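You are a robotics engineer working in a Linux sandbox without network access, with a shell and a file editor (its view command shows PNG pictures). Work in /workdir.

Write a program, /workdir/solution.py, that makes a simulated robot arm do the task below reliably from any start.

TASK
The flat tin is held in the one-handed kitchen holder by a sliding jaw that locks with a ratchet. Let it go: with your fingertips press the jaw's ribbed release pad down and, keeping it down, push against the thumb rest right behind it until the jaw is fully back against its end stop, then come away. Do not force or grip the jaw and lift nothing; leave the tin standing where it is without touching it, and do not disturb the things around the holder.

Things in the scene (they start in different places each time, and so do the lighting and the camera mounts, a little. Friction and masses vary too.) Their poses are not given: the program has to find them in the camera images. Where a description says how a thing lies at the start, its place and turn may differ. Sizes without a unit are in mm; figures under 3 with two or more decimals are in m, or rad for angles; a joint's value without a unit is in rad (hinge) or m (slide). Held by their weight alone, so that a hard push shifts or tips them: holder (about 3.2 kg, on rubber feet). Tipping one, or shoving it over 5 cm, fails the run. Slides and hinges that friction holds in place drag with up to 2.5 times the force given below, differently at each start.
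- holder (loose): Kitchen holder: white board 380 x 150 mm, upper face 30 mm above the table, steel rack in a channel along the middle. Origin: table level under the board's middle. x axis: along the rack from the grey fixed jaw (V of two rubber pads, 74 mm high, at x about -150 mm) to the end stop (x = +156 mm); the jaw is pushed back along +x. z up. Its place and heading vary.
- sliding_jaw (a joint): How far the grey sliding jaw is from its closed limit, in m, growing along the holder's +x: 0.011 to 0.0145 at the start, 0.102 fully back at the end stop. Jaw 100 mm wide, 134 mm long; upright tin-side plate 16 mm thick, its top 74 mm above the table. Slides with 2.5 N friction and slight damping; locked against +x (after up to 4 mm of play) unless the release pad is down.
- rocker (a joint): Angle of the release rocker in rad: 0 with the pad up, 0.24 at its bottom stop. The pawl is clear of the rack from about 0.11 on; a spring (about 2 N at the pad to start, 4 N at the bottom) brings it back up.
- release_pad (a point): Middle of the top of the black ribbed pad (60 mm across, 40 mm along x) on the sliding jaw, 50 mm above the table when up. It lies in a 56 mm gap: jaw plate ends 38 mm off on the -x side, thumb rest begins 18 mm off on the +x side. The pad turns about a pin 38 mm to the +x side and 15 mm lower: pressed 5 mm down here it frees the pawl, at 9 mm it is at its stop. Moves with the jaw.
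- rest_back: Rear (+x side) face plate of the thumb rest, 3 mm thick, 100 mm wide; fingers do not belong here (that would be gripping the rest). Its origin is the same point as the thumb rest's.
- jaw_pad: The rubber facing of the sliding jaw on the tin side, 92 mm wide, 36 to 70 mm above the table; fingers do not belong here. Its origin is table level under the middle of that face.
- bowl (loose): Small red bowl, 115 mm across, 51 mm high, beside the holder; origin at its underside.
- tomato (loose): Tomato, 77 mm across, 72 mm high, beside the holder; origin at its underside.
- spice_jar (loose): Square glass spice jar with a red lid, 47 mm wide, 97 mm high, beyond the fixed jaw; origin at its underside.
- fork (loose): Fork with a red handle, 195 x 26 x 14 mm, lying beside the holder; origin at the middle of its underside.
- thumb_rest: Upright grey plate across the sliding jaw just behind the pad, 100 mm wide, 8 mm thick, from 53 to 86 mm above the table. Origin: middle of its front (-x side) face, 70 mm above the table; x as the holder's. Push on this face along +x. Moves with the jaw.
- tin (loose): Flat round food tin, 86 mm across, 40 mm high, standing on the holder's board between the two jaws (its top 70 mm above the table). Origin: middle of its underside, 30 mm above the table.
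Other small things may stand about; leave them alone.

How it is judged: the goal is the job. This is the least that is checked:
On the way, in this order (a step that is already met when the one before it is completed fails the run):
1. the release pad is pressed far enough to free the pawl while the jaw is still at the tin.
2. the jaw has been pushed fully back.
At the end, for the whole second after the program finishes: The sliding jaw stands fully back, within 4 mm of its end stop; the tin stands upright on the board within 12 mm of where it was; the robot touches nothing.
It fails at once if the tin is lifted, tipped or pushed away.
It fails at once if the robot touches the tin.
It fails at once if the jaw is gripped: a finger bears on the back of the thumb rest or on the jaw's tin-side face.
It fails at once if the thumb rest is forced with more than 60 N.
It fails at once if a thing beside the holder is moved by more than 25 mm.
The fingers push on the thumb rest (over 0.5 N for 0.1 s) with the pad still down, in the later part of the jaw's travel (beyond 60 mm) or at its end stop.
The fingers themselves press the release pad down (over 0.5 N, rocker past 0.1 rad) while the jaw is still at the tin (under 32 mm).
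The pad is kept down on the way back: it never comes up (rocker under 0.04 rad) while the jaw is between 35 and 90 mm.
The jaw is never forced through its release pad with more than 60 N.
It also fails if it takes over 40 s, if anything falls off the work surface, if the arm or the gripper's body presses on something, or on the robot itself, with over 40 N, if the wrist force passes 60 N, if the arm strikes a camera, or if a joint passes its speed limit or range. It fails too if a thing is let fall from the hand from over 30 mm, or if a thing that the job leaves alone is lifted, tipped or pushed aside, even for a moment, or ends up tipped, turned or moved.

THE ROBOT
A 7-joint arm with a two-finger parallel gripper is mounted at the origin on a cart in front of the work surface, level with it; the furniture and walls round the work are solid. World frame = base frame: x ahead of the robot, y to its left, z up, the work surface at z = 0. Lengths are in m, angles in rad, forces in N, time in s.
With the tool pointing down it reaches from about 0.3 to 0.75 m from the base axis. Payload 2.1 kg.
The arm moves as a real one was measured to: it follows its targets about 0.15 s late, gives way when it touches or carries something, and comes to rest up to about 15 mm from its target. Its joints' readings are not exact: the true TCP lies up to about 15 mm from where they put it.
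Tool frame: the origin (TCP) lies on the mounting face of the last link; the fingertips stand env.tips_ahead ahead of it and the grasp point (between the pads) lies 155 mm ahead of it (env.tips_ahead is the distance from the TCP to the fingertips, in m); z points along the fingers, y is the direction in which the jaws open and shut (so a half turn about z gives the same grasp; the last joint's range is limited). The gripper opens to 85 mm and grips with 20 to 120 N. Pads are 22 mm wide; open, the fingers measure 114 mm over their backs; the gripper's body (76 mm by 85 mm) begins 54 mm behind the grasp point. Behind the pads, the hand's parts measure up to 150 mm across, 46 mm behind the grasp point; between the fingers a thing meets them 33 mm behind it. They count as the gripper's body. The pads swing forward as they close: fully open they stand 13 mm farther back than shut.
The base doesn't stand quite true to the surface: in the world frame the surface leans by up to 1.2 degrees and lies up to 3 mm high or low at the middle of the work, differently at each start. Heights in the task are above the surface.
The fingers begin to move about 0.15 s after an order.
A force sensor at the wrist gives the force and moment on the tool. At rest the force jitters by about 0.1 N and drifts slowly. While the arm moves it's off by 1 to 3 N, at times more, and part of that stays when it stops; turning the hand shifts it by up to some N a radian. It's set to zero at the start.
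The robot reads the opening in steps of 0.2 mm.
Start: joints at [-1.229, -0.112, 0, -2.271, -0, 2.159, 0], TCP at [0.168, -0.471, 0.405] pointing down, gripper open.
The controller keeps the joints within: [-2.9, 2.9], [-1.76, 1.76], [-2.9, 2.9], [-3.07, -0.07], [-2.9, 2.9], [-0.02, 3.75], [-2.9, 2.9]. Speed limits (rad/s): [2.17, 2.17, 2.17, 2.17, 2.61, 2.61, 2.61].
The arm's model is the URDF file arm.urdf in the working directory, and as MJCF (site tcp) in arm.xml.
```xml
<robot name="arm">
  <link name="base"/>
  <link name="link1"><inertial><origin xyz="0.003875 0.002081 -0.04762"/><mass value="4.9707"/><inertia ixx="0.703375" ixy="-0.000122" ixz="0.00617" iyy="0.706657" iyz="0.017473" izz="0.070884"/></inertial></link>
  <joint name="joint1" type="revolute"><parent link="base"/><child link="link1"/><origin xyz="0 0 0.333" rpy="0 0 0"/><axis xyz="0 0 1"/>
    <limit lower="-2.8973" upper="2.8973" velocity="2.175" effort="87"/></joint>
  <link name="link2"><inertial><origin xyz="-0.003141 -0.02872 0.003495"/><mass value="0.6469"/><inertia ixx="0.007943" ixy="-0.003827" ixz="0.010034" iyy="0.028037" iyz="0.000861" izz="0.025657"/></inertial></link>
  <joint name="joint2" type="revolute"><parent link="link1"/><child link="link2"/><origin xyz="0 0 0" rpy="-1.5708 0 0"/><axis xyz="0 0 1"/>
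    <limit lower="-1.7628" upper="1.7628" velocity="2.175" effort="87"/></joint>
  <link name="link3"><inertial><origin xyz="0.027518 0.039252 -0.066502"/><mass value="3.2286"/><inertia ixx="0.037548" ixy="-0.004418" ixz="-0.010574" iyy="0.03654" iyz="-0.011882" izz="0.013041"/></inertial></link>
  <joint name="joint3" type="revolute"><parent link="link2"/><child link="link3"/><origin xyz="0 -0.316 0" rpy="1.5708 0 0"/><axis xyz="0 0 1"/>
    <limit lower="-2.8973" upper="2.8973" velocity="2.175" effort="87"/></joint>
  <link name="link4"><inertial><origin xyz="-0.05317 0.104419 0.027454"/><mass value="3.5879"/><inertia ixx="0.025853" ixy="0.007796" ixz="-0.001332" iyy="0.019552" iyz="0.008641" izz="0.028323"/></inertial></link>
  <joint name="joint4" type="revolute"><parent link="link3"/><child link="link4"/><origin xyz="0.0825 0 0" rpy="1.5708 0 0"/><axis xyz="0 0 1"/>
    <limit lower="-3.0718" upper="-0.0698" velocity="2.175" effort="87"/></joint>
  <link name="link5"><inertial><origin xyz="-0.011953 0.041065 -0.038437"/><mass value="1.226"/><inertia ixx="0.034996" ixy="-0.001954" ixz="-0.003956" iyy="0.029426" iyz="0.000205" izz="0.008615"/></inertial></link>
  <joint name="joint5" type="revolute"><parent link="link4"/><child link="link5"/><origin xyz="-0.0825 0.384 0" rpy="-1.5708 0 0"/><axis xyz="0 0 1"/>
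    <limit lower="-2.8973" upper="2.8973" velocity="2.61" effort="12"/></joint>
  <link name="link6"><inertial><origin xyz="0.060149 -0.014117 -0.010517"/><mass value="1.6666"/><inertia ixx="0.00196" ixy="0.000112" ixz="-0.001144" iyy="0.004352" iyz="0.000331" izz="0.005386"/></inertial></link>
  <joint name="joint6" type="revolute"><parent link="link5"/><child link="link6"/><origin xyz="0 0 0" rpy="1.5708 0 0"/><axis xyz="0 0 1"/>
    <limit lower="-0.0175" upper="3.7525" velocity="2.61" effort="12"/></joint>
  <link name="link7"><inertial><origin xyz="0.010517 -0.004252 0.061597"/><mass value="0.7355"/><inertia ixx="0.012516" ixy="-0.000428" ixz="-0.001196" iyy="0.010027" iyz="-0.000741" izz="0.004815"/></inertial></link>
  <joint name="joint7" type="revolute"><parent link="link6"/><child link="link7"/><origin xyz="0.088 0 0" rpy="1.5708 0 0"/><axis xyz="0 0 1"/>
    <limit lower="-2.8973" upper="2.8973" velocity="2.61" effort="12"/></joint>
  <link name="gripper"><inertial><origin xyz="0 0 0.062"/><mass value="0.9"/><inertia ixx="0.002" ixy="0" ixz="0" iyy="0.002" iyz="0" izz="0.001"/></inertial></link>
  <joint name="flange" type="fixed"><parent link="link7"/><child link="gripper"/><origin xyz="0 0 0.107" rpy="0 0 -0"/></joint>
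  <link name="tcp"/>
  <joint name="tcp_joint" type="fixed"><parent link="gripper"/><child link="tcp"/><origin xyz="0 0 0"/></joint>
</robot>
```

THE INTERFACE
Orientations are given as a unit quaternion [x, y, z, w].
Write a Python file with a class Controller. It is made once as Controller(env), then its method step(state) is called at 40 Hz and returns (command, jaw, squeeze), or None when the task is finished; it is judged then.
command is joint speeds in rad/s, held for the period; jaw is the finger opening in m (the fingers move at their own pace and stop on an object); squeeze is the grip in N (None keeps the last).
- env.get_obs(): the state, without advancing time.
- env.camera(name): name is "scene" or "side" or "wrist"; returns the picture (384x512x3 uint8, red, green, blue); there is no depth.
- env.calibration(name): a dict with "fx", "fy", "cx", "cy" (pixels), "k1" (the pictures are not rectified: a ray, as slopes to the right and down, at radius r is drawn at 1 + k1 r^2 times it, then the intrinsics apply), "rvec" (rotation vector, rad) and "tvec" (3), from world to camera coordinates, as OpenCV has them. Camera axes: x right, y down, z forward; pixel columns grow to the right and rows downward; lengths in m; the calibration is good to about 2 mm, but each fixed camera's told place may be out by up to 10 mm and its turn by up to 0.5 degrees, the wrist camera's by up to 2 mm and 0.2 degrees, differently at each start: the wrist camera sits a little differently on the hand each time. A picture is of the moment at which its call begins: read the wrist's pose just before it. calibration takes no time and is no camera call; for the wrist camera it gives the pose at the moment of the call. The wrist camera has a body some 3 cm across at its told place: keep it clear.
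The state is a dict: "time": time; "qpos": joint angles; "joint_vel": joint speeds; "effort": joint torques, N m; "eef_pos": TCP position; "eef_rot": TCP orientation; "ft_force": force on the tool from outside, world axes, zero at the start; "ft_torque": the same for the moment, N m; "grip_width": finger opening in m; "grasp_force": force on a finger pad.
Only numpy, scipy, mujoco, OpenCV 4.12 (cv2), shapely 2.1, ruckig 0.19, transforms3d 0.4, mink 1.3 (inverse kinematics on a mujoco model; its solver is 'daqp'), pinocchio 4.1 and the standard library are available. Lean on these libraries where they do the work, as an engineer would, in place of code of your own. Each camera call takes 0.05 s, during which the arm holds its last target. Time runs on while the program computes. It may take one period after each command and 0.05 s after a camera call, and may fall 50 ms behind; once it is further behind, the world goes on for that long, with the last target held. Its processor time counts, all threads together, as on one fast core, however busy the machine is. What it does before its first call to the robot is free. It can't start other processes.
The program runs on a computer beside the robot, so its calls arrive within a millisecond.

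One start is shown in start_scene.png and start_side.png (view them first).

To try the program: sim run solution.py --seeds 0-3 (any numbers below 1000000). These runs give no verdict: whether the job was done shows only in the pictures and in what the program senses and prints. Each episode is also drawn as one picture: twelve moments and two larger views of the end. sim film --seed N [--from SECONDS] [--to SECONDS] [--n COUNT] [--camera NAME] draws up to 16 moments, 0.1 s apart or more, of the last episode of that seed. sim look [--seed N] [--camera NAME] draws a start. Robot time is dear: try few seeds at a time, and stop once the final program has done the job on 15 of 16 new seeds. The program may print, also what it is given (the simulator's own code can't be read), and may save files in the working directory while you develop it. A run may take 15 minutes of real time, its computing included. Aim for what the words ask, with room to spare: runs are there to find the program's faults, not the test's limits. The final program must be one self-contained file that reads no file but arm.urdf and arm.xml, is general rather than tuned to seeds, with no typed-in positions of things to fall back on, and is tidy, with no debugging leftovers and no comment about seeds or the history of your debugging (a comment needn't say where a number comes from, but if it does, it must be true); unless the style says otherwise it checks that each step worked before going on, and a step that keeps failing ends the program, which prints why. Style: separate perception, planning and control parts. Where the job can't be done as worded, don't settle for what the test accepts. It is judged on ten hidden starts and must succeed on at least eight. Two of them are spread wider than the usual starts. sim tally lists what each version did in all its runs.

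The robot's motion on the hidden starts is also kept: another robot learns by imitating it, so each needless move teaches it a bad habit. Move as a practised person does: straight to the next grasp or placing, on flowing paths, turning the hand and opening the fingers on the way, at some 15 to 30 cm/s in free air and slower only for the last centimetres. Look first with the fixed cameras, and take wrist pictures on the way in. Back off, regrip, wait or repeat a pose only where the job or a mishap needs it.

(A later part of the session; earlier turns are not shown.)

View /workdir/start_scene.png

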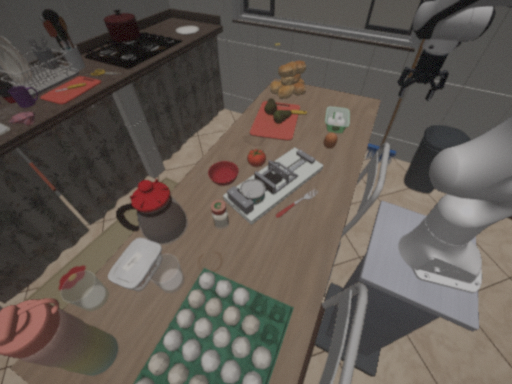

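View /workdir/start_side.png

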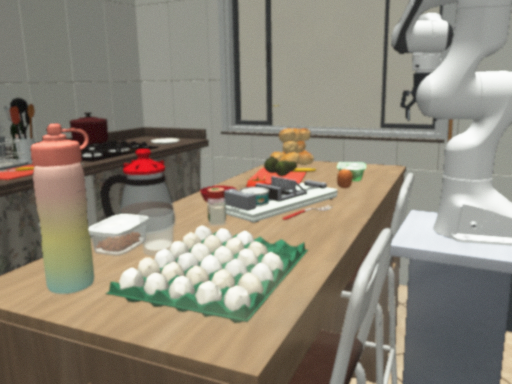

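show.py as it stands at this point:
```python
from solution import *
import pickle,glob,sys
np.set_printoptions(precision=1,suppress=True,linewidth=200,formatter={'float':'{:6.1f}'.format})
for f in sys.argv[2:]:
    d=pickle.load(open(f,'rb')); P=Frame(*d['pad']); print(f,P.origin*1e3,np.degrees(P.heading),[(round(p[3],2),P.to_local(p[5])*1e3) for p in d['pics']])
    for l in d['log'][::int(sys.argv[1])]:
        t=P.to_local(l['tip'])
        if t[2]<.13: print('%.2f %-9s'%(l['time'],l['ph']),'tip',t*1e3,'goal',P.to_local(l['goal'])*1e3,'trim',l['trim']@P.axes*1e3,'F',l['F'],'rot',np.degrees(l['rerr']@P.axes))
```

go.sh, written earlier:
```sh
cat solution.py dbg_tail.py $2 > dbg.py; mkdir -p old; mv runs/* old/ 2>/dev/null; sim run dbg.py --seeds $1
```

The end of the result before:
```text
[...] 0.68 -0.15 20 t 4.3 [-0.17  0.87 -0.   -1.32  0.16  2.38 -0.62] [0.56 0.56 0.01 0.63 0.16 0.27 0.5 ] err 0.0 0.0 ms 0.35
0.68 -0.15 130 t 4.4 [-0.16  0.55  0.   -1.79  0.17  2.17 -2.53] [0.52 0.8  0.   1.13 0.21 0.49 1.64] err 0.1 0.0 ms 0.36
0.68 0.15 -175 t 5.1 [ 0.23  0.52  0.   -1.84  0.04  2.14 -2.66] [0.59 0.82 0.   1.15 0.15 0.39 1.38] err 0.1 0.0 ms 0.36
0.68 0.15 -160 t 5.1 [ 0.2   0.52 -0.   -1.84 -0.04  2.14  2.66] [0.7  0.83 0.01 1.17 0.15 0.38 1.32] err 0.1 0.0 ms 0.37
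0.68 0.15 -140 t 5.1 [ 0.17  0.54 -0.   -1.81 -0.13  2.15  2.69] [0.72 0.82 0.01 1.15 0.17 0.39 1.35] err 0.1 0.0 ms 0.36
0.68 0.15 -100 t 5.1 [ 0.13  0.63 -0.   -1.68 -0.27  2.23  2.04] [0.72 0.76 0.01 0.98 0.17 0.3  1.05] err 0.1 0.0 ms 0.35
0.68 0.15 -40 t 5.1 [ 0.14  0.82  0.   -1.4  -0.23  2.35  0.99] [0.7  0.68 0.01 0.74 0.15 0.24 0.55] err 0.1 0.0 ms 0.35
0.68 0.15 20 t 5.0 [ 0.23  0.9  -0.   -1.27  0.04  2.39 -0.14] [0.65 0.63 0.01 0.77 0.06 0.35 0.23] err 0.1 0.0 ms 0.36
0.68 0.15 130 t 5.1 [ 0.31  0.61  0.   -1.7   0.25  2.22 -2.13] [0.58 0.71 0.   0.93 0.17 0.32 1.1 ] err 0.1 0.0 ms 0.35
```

```bash
cd /workdir; cat > insp_tail.py <<'E'

_D=Controller
class Controller(_D):
    def push(s,f):
        s.photograph('wrist'); yield from super().push(f); s.photograph('wrist'); print('travel %.1f h %.1f'%(s.travel()*1e3,s.height()*1e3))
    def job(s):
        yield from super().job()
        print('seen',s.pad_start.to_local(s.pad.origin)*1e3)
        yield from s.insp()
    def insp(s):
        g,r=s.arm.goal; p=Path([g,s.pad.to_world([.17,0,.08])],1.,1.)
        while not p.finished: yield s.arm.move(p.advance(),r)
        for i in range(12): yield s.arm.move(*s.arm.goal)
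        s.photograph('wrist')
E
sh go.sh 2-7 insp_tail.py; python show.py 3 $(ls runs/* | head -2) | grep -v insp
cat > insp.py <<'E'
import pickle,glob,cv2,numpy as np
cols=[]
for f in sorted(glob.glob('runs/*')):
    p=pickle.load(open(f,'rb'))['pics']
    g=lambda i:(255*(i[:,:,::-1]/255)**.5).astype(np.uint8)
    cols.append(np.vstack([g(p[-3][2][110:384,96:416]),g(p[-2-0][2][110:384,96:416]) if 0 else g(p[-4][2][110:384,96:416]),g(p[-1][2][0:200,96:416])]))
cv2.imwrite('o.png',np.hstack(cols))
E
python insp.py
```

View /workdir/o.png

```text
seed 2: ran (9.7 s)
  peaks (forces smoothed over 0.04 s; joint_speed as a share of its limit): {'wrist_N': 17.62, 'joint_speed': 0.46}
  printed:
    travel 91.0 h -7.8
    Done: the jaw is at its end stop and the hand is clear.
    seen [89.77708882 -4.33776607 -0.49561005]
    runs/r_1799216352619956623.pkl
seed 3: ran (9.6 s)
  peaks (forces smoothed over 0.04 s; joint_speed as a share of its limit): {'wrist_N': 17.18, 'joint_speed': 0.38}
  printed:
    travel 94.8 h -7.1
    Done: the jaw is at its end stop and the hand is clear.
    seen [91.96709943 -3.84474282  0.58058597]
    runs/r_1799216352103707884.pkl
seed 4: ran (9.52 s)
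  peaks (forces smoothed over 0.04 s; joint_speed as a share of its limit): {'wrist_N': 17.04, 'joint_speed': 0.34}
  printed:
    travel 91.8 h -4.7
    Done: the jaw is at its end stop and the hand is clear.
    seen [89.4205845  -4.18142275  0.79416701]
    runs/r_1799216352336213171.pkl
seed 5: ran (9.9 s)
  peaks (forces smoothed over 0.04 s; joint_speed as a share of its limit): {'wrist_N': 18.68, 'joint_speed': 0.42}
  printed:
    travel 95.4 h -7.3
    Done: the jaw is at its end stop and the hand is clear.
    seen [91.73661681 -3.37541494 -1.4198644 ]
    runs/r_1799216352287882259.pkl
seed 6: ran (9.72 s)
  peaks (forces smoothed over 0.04 s; joint_speed as a share of its limit): {'wrist_N': 16.42, 'joint_speed': 0.45}
  printed:
    travel 93.3 h -8.5
    Done: the jaw is at its end stop and the hand is clear.
    seen [ 9.23569279e+01 -3.09847137e+00 -1.26998251e-02]
    runs/r_1799216363223470864.pkl
seed 7: ran (9.7 s)
  peaks (forces smoothed over 0.04 s; joint_speed as a share of its limit): {'wrist_N': 16.35, 'joint_speed': 0.46}
  printed:
    travel 94.1 h -9.6
    Done: the jaw is at its end stop and the hand is clear.
    seen [91.59015029 -3.59671784 -1.81182369]
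    runs/r_1799216363214584981.pkl
seed 2 drawn, picture: /workdir/pics/film_23_2.png
seed 3 drawn, picture: /workdir/pics/film_23_3.png
seed 4 drawn, picture: /workdir/pics/film_23_4.png
seed 5 drawn, picture: /workdir/pics/film_23_5.png
seed 6 drawn, picture: /workdir/pics/film_23_6.png
seed 7 drawn, picture: /workdir/pics/film_23_7.png
6 run
runs/r_1799216352103707884.pkl [ 465.7    7.4   47.3] -66.42691374327103 [(0.0, array([ 319.3, -464.6,  183.2])), (2.25, array([  19.3,  -72.7,  166.7])), (2.75, array([  -9.4,   -6.7,   93.6])), (4.03, array([   4.4,    0.9,   -6.2])), (5.72, array([ 100.0,   -3.0,   -4.7])), (6.8, array([  78.5,   -9.3,   94.6])), (8.25, array([ 262.9,    7.0,   75.6]))]
2.58 approach  tip [  -7.4  -19.0  129.5] goal [ -14.0   -5.8   98.5] trim [  10.0    8.5   -6.8] F [   0.1    0.2    0.5] rot [  -0.7    0.2   -1.5]
2.65 approach  tip [  -9.5  -12.0  115.2] goal [ -12.4   -3.8   84.8] trim [  10.0    8.1   -7.1] F [   0.2   -1.9    1.2] rot [  -0.8    0.2   -1.8]
2.73 approach  tip [  -9.8   -7.6   99.0] goal [ -10.3   -2.8   72.1] trim [  10.0    7.7   -6.8] F [   0.2   -0.3    0.3] rot [  -0.9    0.2   -1.8]
2.85 approach  tip [  -6.5   -3.8   73.6] goal [  -7.9   -1.9   60.3] trim [   9.5    7.4   -5.1] F [  -0.4    0.7   -0.2] rot [  -1.1    0.2   -1.0]
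2.92 approach  tip [  -4.6   -3.0   62.4] goal [  -5.2   -0.7   49.2] trim [   8.7    7.2   -2.7] F [   0.1    1.1    1.0] rot [  -1.2    0.3   -0.6]
3.00 approach  tip [  -2.6   -1.7   54.9] goal [  -2.9    0.0   39.5] trim [   7.9    7.2   -1.1] F [  -0.0    0.2   -0.4] rot [  -1.1    0.2   -0.3]
3.08 approach  tip [  -0.6   -0.3   49.0] goal [  -1.2    0.0   31.5] trim [   7.1    7.1   -0.7] F [  -0.1    0.6   -1.1] rot [  -0.8   -0.0   -0.1]
3.15 approach  tip [   1.3    0.7   42.8] goal [   0.3   -0.0   24.6] trim [   6.3    6.8   -0.9] F [   0.7   -0.2   -0.1] rot [  -0.6   -0.3   -0.1]
3.23 approach  tip [   2.9    1.1   35.9] goal [   1.6   -0.1   18.8] trim [   5.5    6.5   -1.4] F [  -0.6   -0.4   -0.2] rot [  -0.4   -0.4   -0.1]
3.30 approach  tip [   3.9    1.0   28.5] goal [   2.6   -0.1   14.1] trim [   4.8    6.3   -1.7] F [  -0.2   -0.5    0.1] rot [  -0.4   -0.4   -0.1]
3.38 approach  tip [   4.6    0.7   21.2] goal [   3.5   -0.2   10.5] trim [   4.2    6.2   -1.6] F [  -0.2    0.5    0.5] rot [  -0.3   -0.4   -0.1]
3.45 press     tip [   4.9    0.4   14.9] goal [   4.0   -0.3    8.0] trim [   4.0    6.1   -1.5] F [   0.6    0.7    0.2] rot [  -0.3   -0.3   -0.1]
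3.52 press     tip [   5.1    0.2   10.1] goal [   4.8   -0.4    4.6] trim [   4.0    6.1   -1.5] F [   0.2    0.4    0.5] rot [  -0.2   -0.2   -0.1]
3.60 press     tip [   5.4    0.1    7.0] goal [   5.5   -0.5    1.2] trim [   4.0    6.1   -1.5] F [   0.5    0.5   -0.1] rot [  -0.1   -0.1   -0.1]
3.67 press     tip [   5.8    0.3    4.9] goal [   6.1   -0.6   -2.2] trim [   4.0    6.1   -1.5] F [   2.2    0.7   -2.4] rot [  -0.0   -0.2   -0.0]
3.75 press     tip [   5.7    0.7    3.2] goal [   6.3   -0.8   -5.5] trim [   4.0    6.1   -1.5] F [   2.5    0.7   -3.2] rot [   0.1   -0.2    0.0]
3.83 press     tip [   5.6    0.8    1.4] goal [   6.0   -0.9   -8.9] trim [   4.0    6.1   -1.5] F [   2.8    0.1   -3.0] rot [   0.2   -0.3    0.0]
3.90 press     tip [   5.4    0.9   -1.1] goal [   5.6   -1.0  -12.3] trim [   4.0    6.1   -1.5] F [   3.5    0.3   -3.6] rot [   0.2   -0.3    0.1]
3.98 press     tip [   4.7    0.9   -4.1] goal [   5.2   -0.9  -15.7] trim [   4.0    6.1   -1.5] F [   2.7   -0.2   -4.0] rot [   0.3   -0.2    0.1]
4.10 push      tip [   5.4    1.2   -6.3] goal [   6.9   -1.3  -16.0] trim [   4.0    6.1   -1.5] F [   3.2    3.4  -14.3] rot [   0.5   -0.3    0.1]
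4.17 push      tip [   6.4    1.0   -6.2] goal [  13.7   -2.4  -13.9] trim [   4.0    6.1   -1.5] F [   3.5    2.9  -13.9] rot [   0.5   -0.5    0.1]
4.25 push      tip [   7.1    0.9   -6.1] goal [  23.4   -3.1  -12.3] trim [   4.0    6.1   -1.5] F [   4.5    2.3  -12.2] rot [   0.5   -0.5   -0.0]
4.33 push      tip [  10.1    0.5   -5.7] goal [  32.4   -3.3  -11.9] trim [   4.0    6.1   -1.5] F [   5.0   -0.3   -6.1] rot [   0.6   -0.5   -0.4]
4.40 push      tip [  16.6    0.1   -5.5] goal [  41.4   -3.1  -13.0] trim [   4.0    6.1   -1.5] F [   5.3   -1.2   -4.1] rot [   0.7   -0.6   -0.9]
4.47 push      tip [  26.2   -0.3   -5.6] goal [  49.9   -2.8  -13.8] trim [   4.0    6.1   -1.5] F [   5.7   -0.5   -5.5] rot [   0.7   -0.6   -1.0]
4.55 push      tip [  37.1   -0.7   -5.6] goal [  58.3   -2.7  -14.3] trim [   4.0    6.1   -1.5] F [   5.6   -0.3   -6.4] rot [   0.6   -0.6   -1.0]
4.62 push      tip [  47.6   -1.0   -5.6] goal [  67.4   -2.9  -14.3] trim [   4.0    6.1   -1.5] F [   4.8    1.2   -8.1] rot [   0.4   -0.6   -0.9]
4.70 push      tip [  57.0   -1.3   -5.6] goal [  75.8   -3.2  -13.9] trim [   4.0    6.1   -1.5] F [   4.3    0.9   -8.8] rot [   0.3   -0.5   -0.8]
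4.78 push      tip [  65.6   -1.7   -5.5] goal [  83.1   -3.5  -13.6] trim [   4.0    6.1   -1.5] F [   4.4    1.4   -7.8] rot [   0.2   -0.4   -0.6]
4.85 push      tip [  73.7   -2.0   -5.5] goal [  89.1   -3.9  -13.5] trim [   4.0    6.1   -1.5] F [   5.1    1.1   -6.7] rot [   0.2   -0.2   -0.4]
4.92 push      tip [  81.2   -2.3   -5.4] goal [  93.8   -4.2  -13.1] trim [   4.0    6.1   -1.5] F [   4.4    1.2   -7.0] rot [   0.1   -0.1   -0.3]
5.00 push      tip [  87.9   -2.6   -5.4] goal [  97.2   -4.8  -12.5] trim [   4.0    6.1   -1.5] F [   3.8    1.6   -7.7] rot [   0.1   -0.0   -0.2]
5.08 push      tip [  93.2   -2.8   -5.4] goal [ 100.6   -5.1  -11.9] trim [   4.0    6.1   -1.5] F [   2.8    1.3   -7.9] rot [   0.0   -0.0   -0.1]
5.15 push      tip [  96.8   -3.1   -5.4] goal [ 104.0   -5.5  -11.0] trim [   4.0    6.1   -1.5] F [   6.6    0.9   -9.0] rot [   0.0    0.0   -0.0]
5.22 push      tip [  96.8   -2.8   -5.4] goal [ 107.4   -6.2   -9.4] trim [   4.0    6.1   -1.5] F [   8.4    3.2  -10.7] rot [   0.0    0.2    0.1]
5.30 push      tip [  97.0   -2.9   -5.4] goal [ 110.7   -7.1   -7.9] trim [   4.0    6.1   -1.5] F [  10.8    2.5  -10.3] rot [   0.0    0.3    0.1]
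5.38 push      tip [  97.2   -3.0   -5.3] goal [ 113.2   -7.7   -6.5] trim [   4.0    6.1   -1.5] F [  12.7    1.9   -9.7] rot [   0.0    0.5    0.2]
5.45 push      tip [  99.1   -2.9   -4.7] goal [ 116.3   -8.0   -6.0] trim [   4.0    6.1   -1.5] F [   9.7    0.0   -5.3] rot [   0.1    0.5    0.2]
5.53 push      tip [ 100.0   -3.0   -4.7] goal [ 117.8   -7.6   -6.3] trim [   4.0    6.1   -1.5] F [  15.0   -0.4   -5.9] rot [   0.1    0.6    0.2]
5.60 push      tip [ 100.1   -3.1   -4.7] goal [ 117.1   -7.7   -6.1] trim [   4.0    6.1   -1.5] F [  16.2    0.2   -6.4] rot [   0.1    0.6    0.2]
5.67 push      tip [ 100.1   -3.0   -4.7] goal [ 116.1   -7.8   -5.8] trim [   4.0    6.1   -1.5] F [  15.9    0.2   -6.3] rot [   0.1    0.6    0.2]
5.80 come_away tip [ 100.0   -3.0   -4.7] goal [ 119.8   -1.7   -7.3] trim [   0.0    0.0    0.0] F [  15.0    0.5   -6.3] rot [   0.1    0.6    0.2]
5.88 come_away tip [ 100.0   -3.0   -4.7] goal [ 118.0   -1.8   -7.3] trim [   0.0    0.0    0.0] F [  14.8    0.5   -6.1] rot [   0.1    0.6    0.2]
5.95 come_away tip [ 100.0   -3.0   -4.7] goal [ 112.0   -2.2   -7.2] trim [   0.0    0.0    0.0] F [  14.2    0.8   -6.2] rot [   0.1    0.6    0.2]
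6.03 come_away tip [  99.8   -2.9   -4.7] goal [ 101.4   -2.9   -4.1] trim [   0.0    0.0    0.0] F [  12.1    1.6   -6.0] rot [   0.1    0.6    0.2]
6.10 come_away tip [  99.5   -2.8   -4.8] goal [  96.2   -3.0   11.3] trim [   0.0    0.0    0.0] F [   7.5    2.3   -6.3] rot [   0.1    0.5    0.4]
6.17 come_away tip [  99.2   -2.4   -4.4] goal [  92.1   -3.0   29.4] trim [   0.0    0.0    0.0] F [   1.7    3.4   -1.9] rot [   0.0    0.4    0.6]
6.25 come_away tip [  98.9   -1.6   -1.6] goal [  88.2   -3.0   47.3] trim [   0.0    0.0    0.0] F [   2.3    3.1    4.4] rot [   0.1    0.2    0.7]
6.33 come_away tip [  97.5    1.4    7.3] goal [  84.8   -3.0   62.6] trim [  -0.5   -0.6    3.8] F [   0.6    1.9    2.9] rot [   0.3   -0.1    0.6]
6.40 come_away tip [  96.0    6.4   25.3] goal [  82.4   -3.0   73.6] trim [  -1.6   -2.5    8.2] F [   0.8   -1.2    3.3] rot [   0.9   -0.7    0.2]
6.47 come_away tip [  93.7    9.1   48.4] goal [  81.0   -3.0   80.3] trim [  -3.0   -5.0   10.7] F [  -0.9   -0.6    0.5] rot [   1.1   -1.2   -0.3]
6.55 come_away tip [  90.7    8.6   71.8] goal [  80.5   -3.0   82.8] trim [  -4.1   -7.5    9.6] F [   0.7    0.3   -0.4] rot [   0.9   -1.5   -0.6]
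6.62 come_away tip [  86.9    4.8   89.7] goal [  80.4   -3.0   83.1] trim [  -4.7   -9.1    5.6] F [   0.6   -1.4   -4.1] rot [   0.7   -1.6   -0.7]
6.70 come_away tip [  83.1   -1.2   97.9] goal [  80.4   -3.0   83.1] trim [  -4.8   -9.3    0.6] F [   1.5   -0.5   -2.7] rot [   0.4   -1.4   -0.7]
6.78 come_away tip [  79.6   -7.3   96.5] goal [  80.4   -3.0   83.1] trim [  -4.3   -8.1   -3.4] F [   0.6   -0.8   -2.4] rot [   0.0   -1.0   -0.6]
8.25 job       tip [ 262.9    7.0   75.6] goal [ 262.0   -3.8   80.6] trim [  -6.8    1.6    2.2] F [   0.6   -0.0    0.3] rot [   0.4   -0.1    0.6]
runs/r_1799216352287882259.pkl [ 537.8   18.4   48.6] -90.10691543389055 [(0.0, array([ 490.1, -369.3,  181.9])), (2.5, array([  31.2,  -38.9,  153.7])), (2.95, array([  -0.3,   -8.6,   89.2])), (4.17, array([   4.8,    0.9,   -4.4])), (6.03, array([ 100.7,   -2.8,   -4.9])), (7.1, array([  82.1,   -7.9,   92.8])), (8.55, array([ 254.6,    3.1,   75.7]))]
2.73 approach  tip [   2.6  -15.7  127.9] goal [  -8.0   -5.6  101.1] trim [   9.6    4.6   -2.6] F [   0.0    0.1    0.2] rot [  -1.1    0.3   -0.9]
2.80 approach  tip [   0.7  -13.4  117.0] goal [  -8.3   -3.4   87.1] trim [   9.4    4.9   -3.0] F [  -1.0   -0.4    0.1] rot [  -1.9   -0.1   -1.7]
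2.88 approach  tip [  -0.1  -11.4  103.8] goal [  -7.4   -2.2   74.2] trim [   8.6    5.8   -3.5] F [  -0.1    0.6    0.1] rot [  -2.4   -0.4   -2.3]
2.95 approach  tip [  -0.3   -8.6   89.2] goal [  -6.1   -1.5   62.4] trim [   7.6    6.6   -3.5] F [  -0.3   -0.4    0.3] rot [  -2.5   -0.6   -2.5]
3.08 approach  tip [   0.5   -2.9   66.1] goal [  -4.7   -0.7   51.5] trim [   6.3    6.6   -1.9] F [   0.1    0.4    1.7] rot [  -2.2   -0.7   -1.7]
3.15 approach  tip [   1.0   -0.7   56.5] goal [  -3.3   -0.0   41.6] trim [   5.1    6.4   -0.3] F [  -0.9    0.5   -0.2] rot [  -2.0   -0.7   -1.3]
3.23 approach  tip [   1.1    1.2   49.4] goal [  -1.6    0.0   33.3] trim [   4.1    5.9    0.5] F [   0.1   -0.5   -1.6] rot [  -1.6   -0.7   -0.8]
3.30 approach  tip [   1.2    1.7   42.8] goal [  -0.0   -0.0   26.1] trim [   3.4    5.4    0.7] F [   0.9    0.7   -0.8] rot [  -1.2   -0.6   -0.4]
3.38 approach  tip [   1.5    1.1   36.1] goal [   1.3   -0.1   20.1] trim [   2.9    5.1    0.5] F [   0.5   -0.1    0.6] rot [  -0.8   -0.6   -0.2]
3.45 approach  tip [   2.1    0.1   29.3] goal [   2.4   -0.1   15.1] trim [   2.6    5.1    0.4] F [  -0.5    0.9    0.8] rot [  -0.6   -0.5   -0.0]
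3.52 approach  tip [   3.0   -0.7   23.0] goal [   3.3   -0.2   11.3] trim [   2.3    5.4    0.3] F [  -0.1   -0.2    0.9] rot [  -0.4   -0.5    0.0]
3.60 press     tip [   4.0   -0.9   17.5] goal [   4.0   -0.1    8.0] trim [   2.2    5.5    0.3] F [   0.2   -0.3    0.7] rot [  -0.2   -0.4    0.0]
3.67 press     tip [   4.8   -0.5   13.1] goal [   4.8   -0.1    4.6] trim [   2.2    5.5    0.3] F [   0.8   -0.4    1.2] rot [  -0.1   -0.3   -0.0]
3.75 press     tip [   5.6   -0.0    9.6] goal [   5.5    0.2    1.2] trim [   2.2    5.5    0.3] F [   0.0   -1.1    0.5] rot [  -0.0   -0.2   -0.0]
3.83 press     tip [   6.2    0.3    6.7] goal [   6.3    0.5   -2.2] trim [   2.2    5.5    0.3] F [  -0.4   -0.7    0.7] rot [   0.0   -0.2   -0.0]
3.90 press     tip [   6.3    0.6    4.1] goal [   6.9    0.5   -5.5] trim [   2.2    5.5    0.3] F [   1.7    0.1   -1.3] rot [   0.1   -0.1   -0.0]
3.98 press     tip [   5.9    0.7    2.1] goal [   7.2    0.3   -8.9] trim [   2.2    5.5    0.3] F [   2.5    0.6   -2.8] rot [   0.1   -0.0   -0.0]
4.05 press     tip [   5.5    0.8   -0.1] goal [   6.9    0.3  -12.3] trim [   2.2    5.5    0.3] F [   2.9    0.2   -3.6] rot [   0.1    0.0    0.0]
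4.12 press     tip [   5.1    0.8   -2.7] goal [   6.3    0.1  -15.7] trim [   2.2    5.5    0.3] F [   3.8    1.2   -3.6] rot [   0.2    0.1    0.0]
4.25 push      tip [   4.8    0.9   -4.3] goal [   7.8   -0.8  -15.5] trim [   2.2    5.5    0.3] F [   4.1    4.4  -16.3] rot [   0.3   -0.0    0.0]
4.33 push      tip [   4.8    0.9   -4.3] goal [  14.5   -2.3  -13.2] trim [   2.2    5.5    0.3] F [   4.2    5.2  -15.3] rot [   0.3   -0.1    0.0]
4.40 push      tip [   5.0    1.0   -4.3] goal [  23.7   -3.9  -10.9] trim [   2.2    5.5    0.3] F [   5.3    5.2  -15.1] rot [   0.3   -0.1   -0.0]
4.47 push      tip [   6.6    0.7   -4.1] goal [  30.5   -5.1   -9.1] trim [   2.2    5.5    0.3] F [   8.5    3.7  -12.4] rot [   0.3   -0.1   -0.2]
4.55 push      tip [  11.9    0.4   -4.1] goal [  36.6   -6.1   -8.3] trim [   2.2    5.5    0.3] F [   7.7    3.3   -9.6] rot [   0.3   -0.1   -0.7]
4.62 push      tip [  20.2    0.0   -4.2] goal [  43.2   -6.6   -7.8] trim [   2.2    5.5    0.3] F [   7.6    1.0   -8.4] rot [   0.3   -0.1   -1.3]
4.70 push      tip [  28.7   -0.3   -4.3] goal [  50.3   -6.8   -7.8] trim [   2.2    5.5    0.3] F [   6.6    1.0   -7.2] rot [   0.4   -0.1   -1.6]
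4.78 push      tip [  36.4   -0.6   -4.4] goal [  57.6   -7.3   -7.8] trim [   2.2    5.5    0.3] F [   7.0    1.9   -7.4] rot [   0.4   -0.0   -1.6]
4.85 push      tip [  43.3   -0.9   -4.5] goal [  64.9   -7.9   -8.2] trim [   2.2    5.5    0.3] F [   7.3    2.1   -6.4] rot [   0.4    0.0   -1.4]
4.92 push      tip [  50.1   -1.1   -4.6] goal [  71.6   -8.4   -8.5] trim [   2.2    5.5    0.3] F [   7.6    1.2   -6.2] rot [   0.3    0.1   -1.1]
5.00 push      tip [  57.0   -1.4   -4.8] goal [  78.5   -8.9   -8.8] trim [   2.2    5.5    0.3] F [   7.3    1.7   -6.4] rot [   0.3    0.1   -0.8]
5.08 push      tip [  64.1   -1.7   -4.9] goal [  85.2   -9.2   -8.9] trim [   2.2    5.5    0.3] F [   8.0    0.9   -6.9] rot [   0.3    0.1   -0.6]
5.15 push      tip [  71.0   -1.9   -5.0] goal [  91.3   -9.2   -8.5] trim [   2.2    5.5    0.3] F [   7.2   -0.6   -8.0] rot [   0.2    0.1   -0.4]
5.22 push      tip [  77.9   -2.2   -5.1] goal [  96.6   -9.2   -8.1] trim [   2.2    5.5    0.3] F [   6.3    0.1   -7.2] rot [   0.2    0.1   -0.3]
5.30 push      tip [  84.2   -2.4   -5.0] goal [ 100.6   -9.2   -7.9] trim [   2.2    5.5    0.3] F [   6.1   -0.4   -5.2] rot [   0.2    0.1   -0.2]
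5.38 push      tip [  89.8   -2.6   -5.0] goal [ 104.0   -9.0   -8.3] trim [   2.2    5.5    0.3] F [   6.6   -0.4   -4.2] rot [   0.2    0.1   -0.1]
5.45 push      tip [  94.5   -2.7   -4.9] goal [ 107.4   -8.9   -8.7] trim [   2.2    5.5    0.3] F [   6.0   -0.4   -3.9] rot [   0.2    0.1   -0.0]
5.53 push      tip [  97.9   -2.8   -4.7] goal [ 110.8   -8.7   -9.1] trim [   2.2    5.5    0.3] F [   6.1   -0.8   -4.1] rot [   0.2    0.1    0.0]
5.60 push      tip [ 100.4   -2.9   -4.7] goal [ 114.1   -8.2   -9.8] trim [   2.2    5.5    0.3] F [   9.1   -1.3   -2.9] rot [   0.2    0.1    0.0]
5.67 push      tip [ 100.4   -2.9   -4.9] goal [ 117.5   -8.4   -9.6] trim [   2.2    5.5    0.3] F [  10.2    1.0   -7.2] rot [   0.2    0.2    0.2]
5.75 push      tip [ 100.6   -2.9   -4.9] goal [ 120.0   -8.7   -9.0] trim [   2.2    5.5    0.3] F [  13.2    1.2   -7.6] rot [   0.2    0.2    0.2]
5.83 push      tip [ 100.7   -2.9   -4.9] goal [ 120.4   -9.2   -8.3] trim [   2.2    5.5    0.3] F [  15.2    1.6   -8.3] rot [   0.2    0.2    0.3]
5.90 push      tip [ 100.8   -2.9   -4.9] goal [ 119.5   -9.7   -7.4] trim [   2.2    5.5    0.3] F [  16.2    2.0   -8.6] rot [   0.2    0.2    0.3]
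5.97 push      tip [ 100.8   -2.9   -4.9] goal [ 118.4  -10.3   -6.5] trim [   2.2    5.5    0.3] F [  16.0    1.9   -8.2] rot [   0.2    0.3    0.3]
6.10 come_away tip [ 100.7   -2.9   -4.9] goal [ 120.2   -5.0   -5.9] trim [   0.0    0.0    0.0] F [  15.1    1.9   -7.3] rot [   0.2    0.3    0.3]
6.17 come_away tip [ 100.7   -2.8   -4.8] goal [ 118.4   -4.8   -5.9] trim [   0.0    0.0    0.0] F [  14.6    1.8   -6.9] rot [   0.2    0.3    0.3]
6.25 come_away tip [ 100.6   -2.8   -4.9] goal [ 112.4   -4.2   -5.9] trim [   0.0    0.0    0.0] F [  14.0    1.7   -6.8] rot [   0.2    0.3    0.3]
6.33 come_away tip [ 100.4   -2.8   -4.8] goal [ 101.9   -3.1   -2.6] trim [   0.0    0.0    0.0] F [  11.6    1.7   -6.8] rot [   0.2    0.3    0.4]
6.40 come_away tip [ 100.0   -2.7   -4.8] goal [  96.8   -2.9   12.7] trim [   0.0    0.0    0.0] F [   5.9    1.2   -6.1] rot [   0.2    0.3    0.4]
6.47 come_away tip [  99.4   -2.2   -4.1] goal [  92.7   -2.9   30.6] trim [   0.0    0.0    0.0] F [  -1.1    1.2   -0.7] rot [   0.3    0.2    0.5]
6.55 come_away tip [  98.6   -0.8    0.4] goal [  88.7   -2.9   48.4] trim [   0.0    0.0    0.0] F [  -1.3    0.9    2.7] rot [   0.5    0.1    0.6]
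6.62 come_away tip [  96.5    2.5   12.2] goal [  85.4   -2.8   63.4] trim [  -0.3   -1.0    5.4] F [   0.6   -0.7    2.8] rot [   0.8   -0.3    0.8]
6.70 come_away tip [  92.8    6.4   31.1] goal [  83.0   -2.8   74.1] trim [  -0.8   -2.9    9.2] F [   0.7   -0.9    0.4] rot [   1.2   -0.7    0.6]
6.78 come_away tip [  88.5    8.0   53.9] goal [  81.6   -2.8   80.4] trim [  -0.9   -5.1   10.3] F [  -1.4   -0.1    1.0] rot [   1.3   -1.1    0.3]
6.85 come_away tip [  84.6    6.2   75.6] goal [  81.1   -2.8   82.7] trim [  -0.7   -7.0    8.3] F [   0.8   -1.7    0.2] rot [   1.3   -1.2    0.1]
6.92 come_away tip [  82.4    2.3   91.3] goal [  81.1   -2.8   83.0] trim [  -0.3   -7.9    3.9] F [   1.0   -0.6   -0.8] rot [   1.0   -1.3   -0.1]
7.00 come_away tip [  81.9   -1.8   97.8] goal [  81.1   -2.8   83.0] trim [  -0.0   -7.9   -1.0] F [   0.5   -1.0   -2.2] rot [   0.6   -1.1   -0.2]
7.08 come_away tip [  82.0   -6.1   95.0] goal [  81.1   -2.8   83.0] trim [  -0.0   -7.0   -4.6] F [  -0.0   -0.6   -1.3] rot [   0.1   -0.9   -0.3]
8.55 job       tip [ 254.6    3.1   75.7] goal [ 261.7   -3.2   78.6] trim [  -6.2    6.7    0.2] F [   0.4   -0.8    0.3] rot [  -0.0    0.3    0.7]
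```

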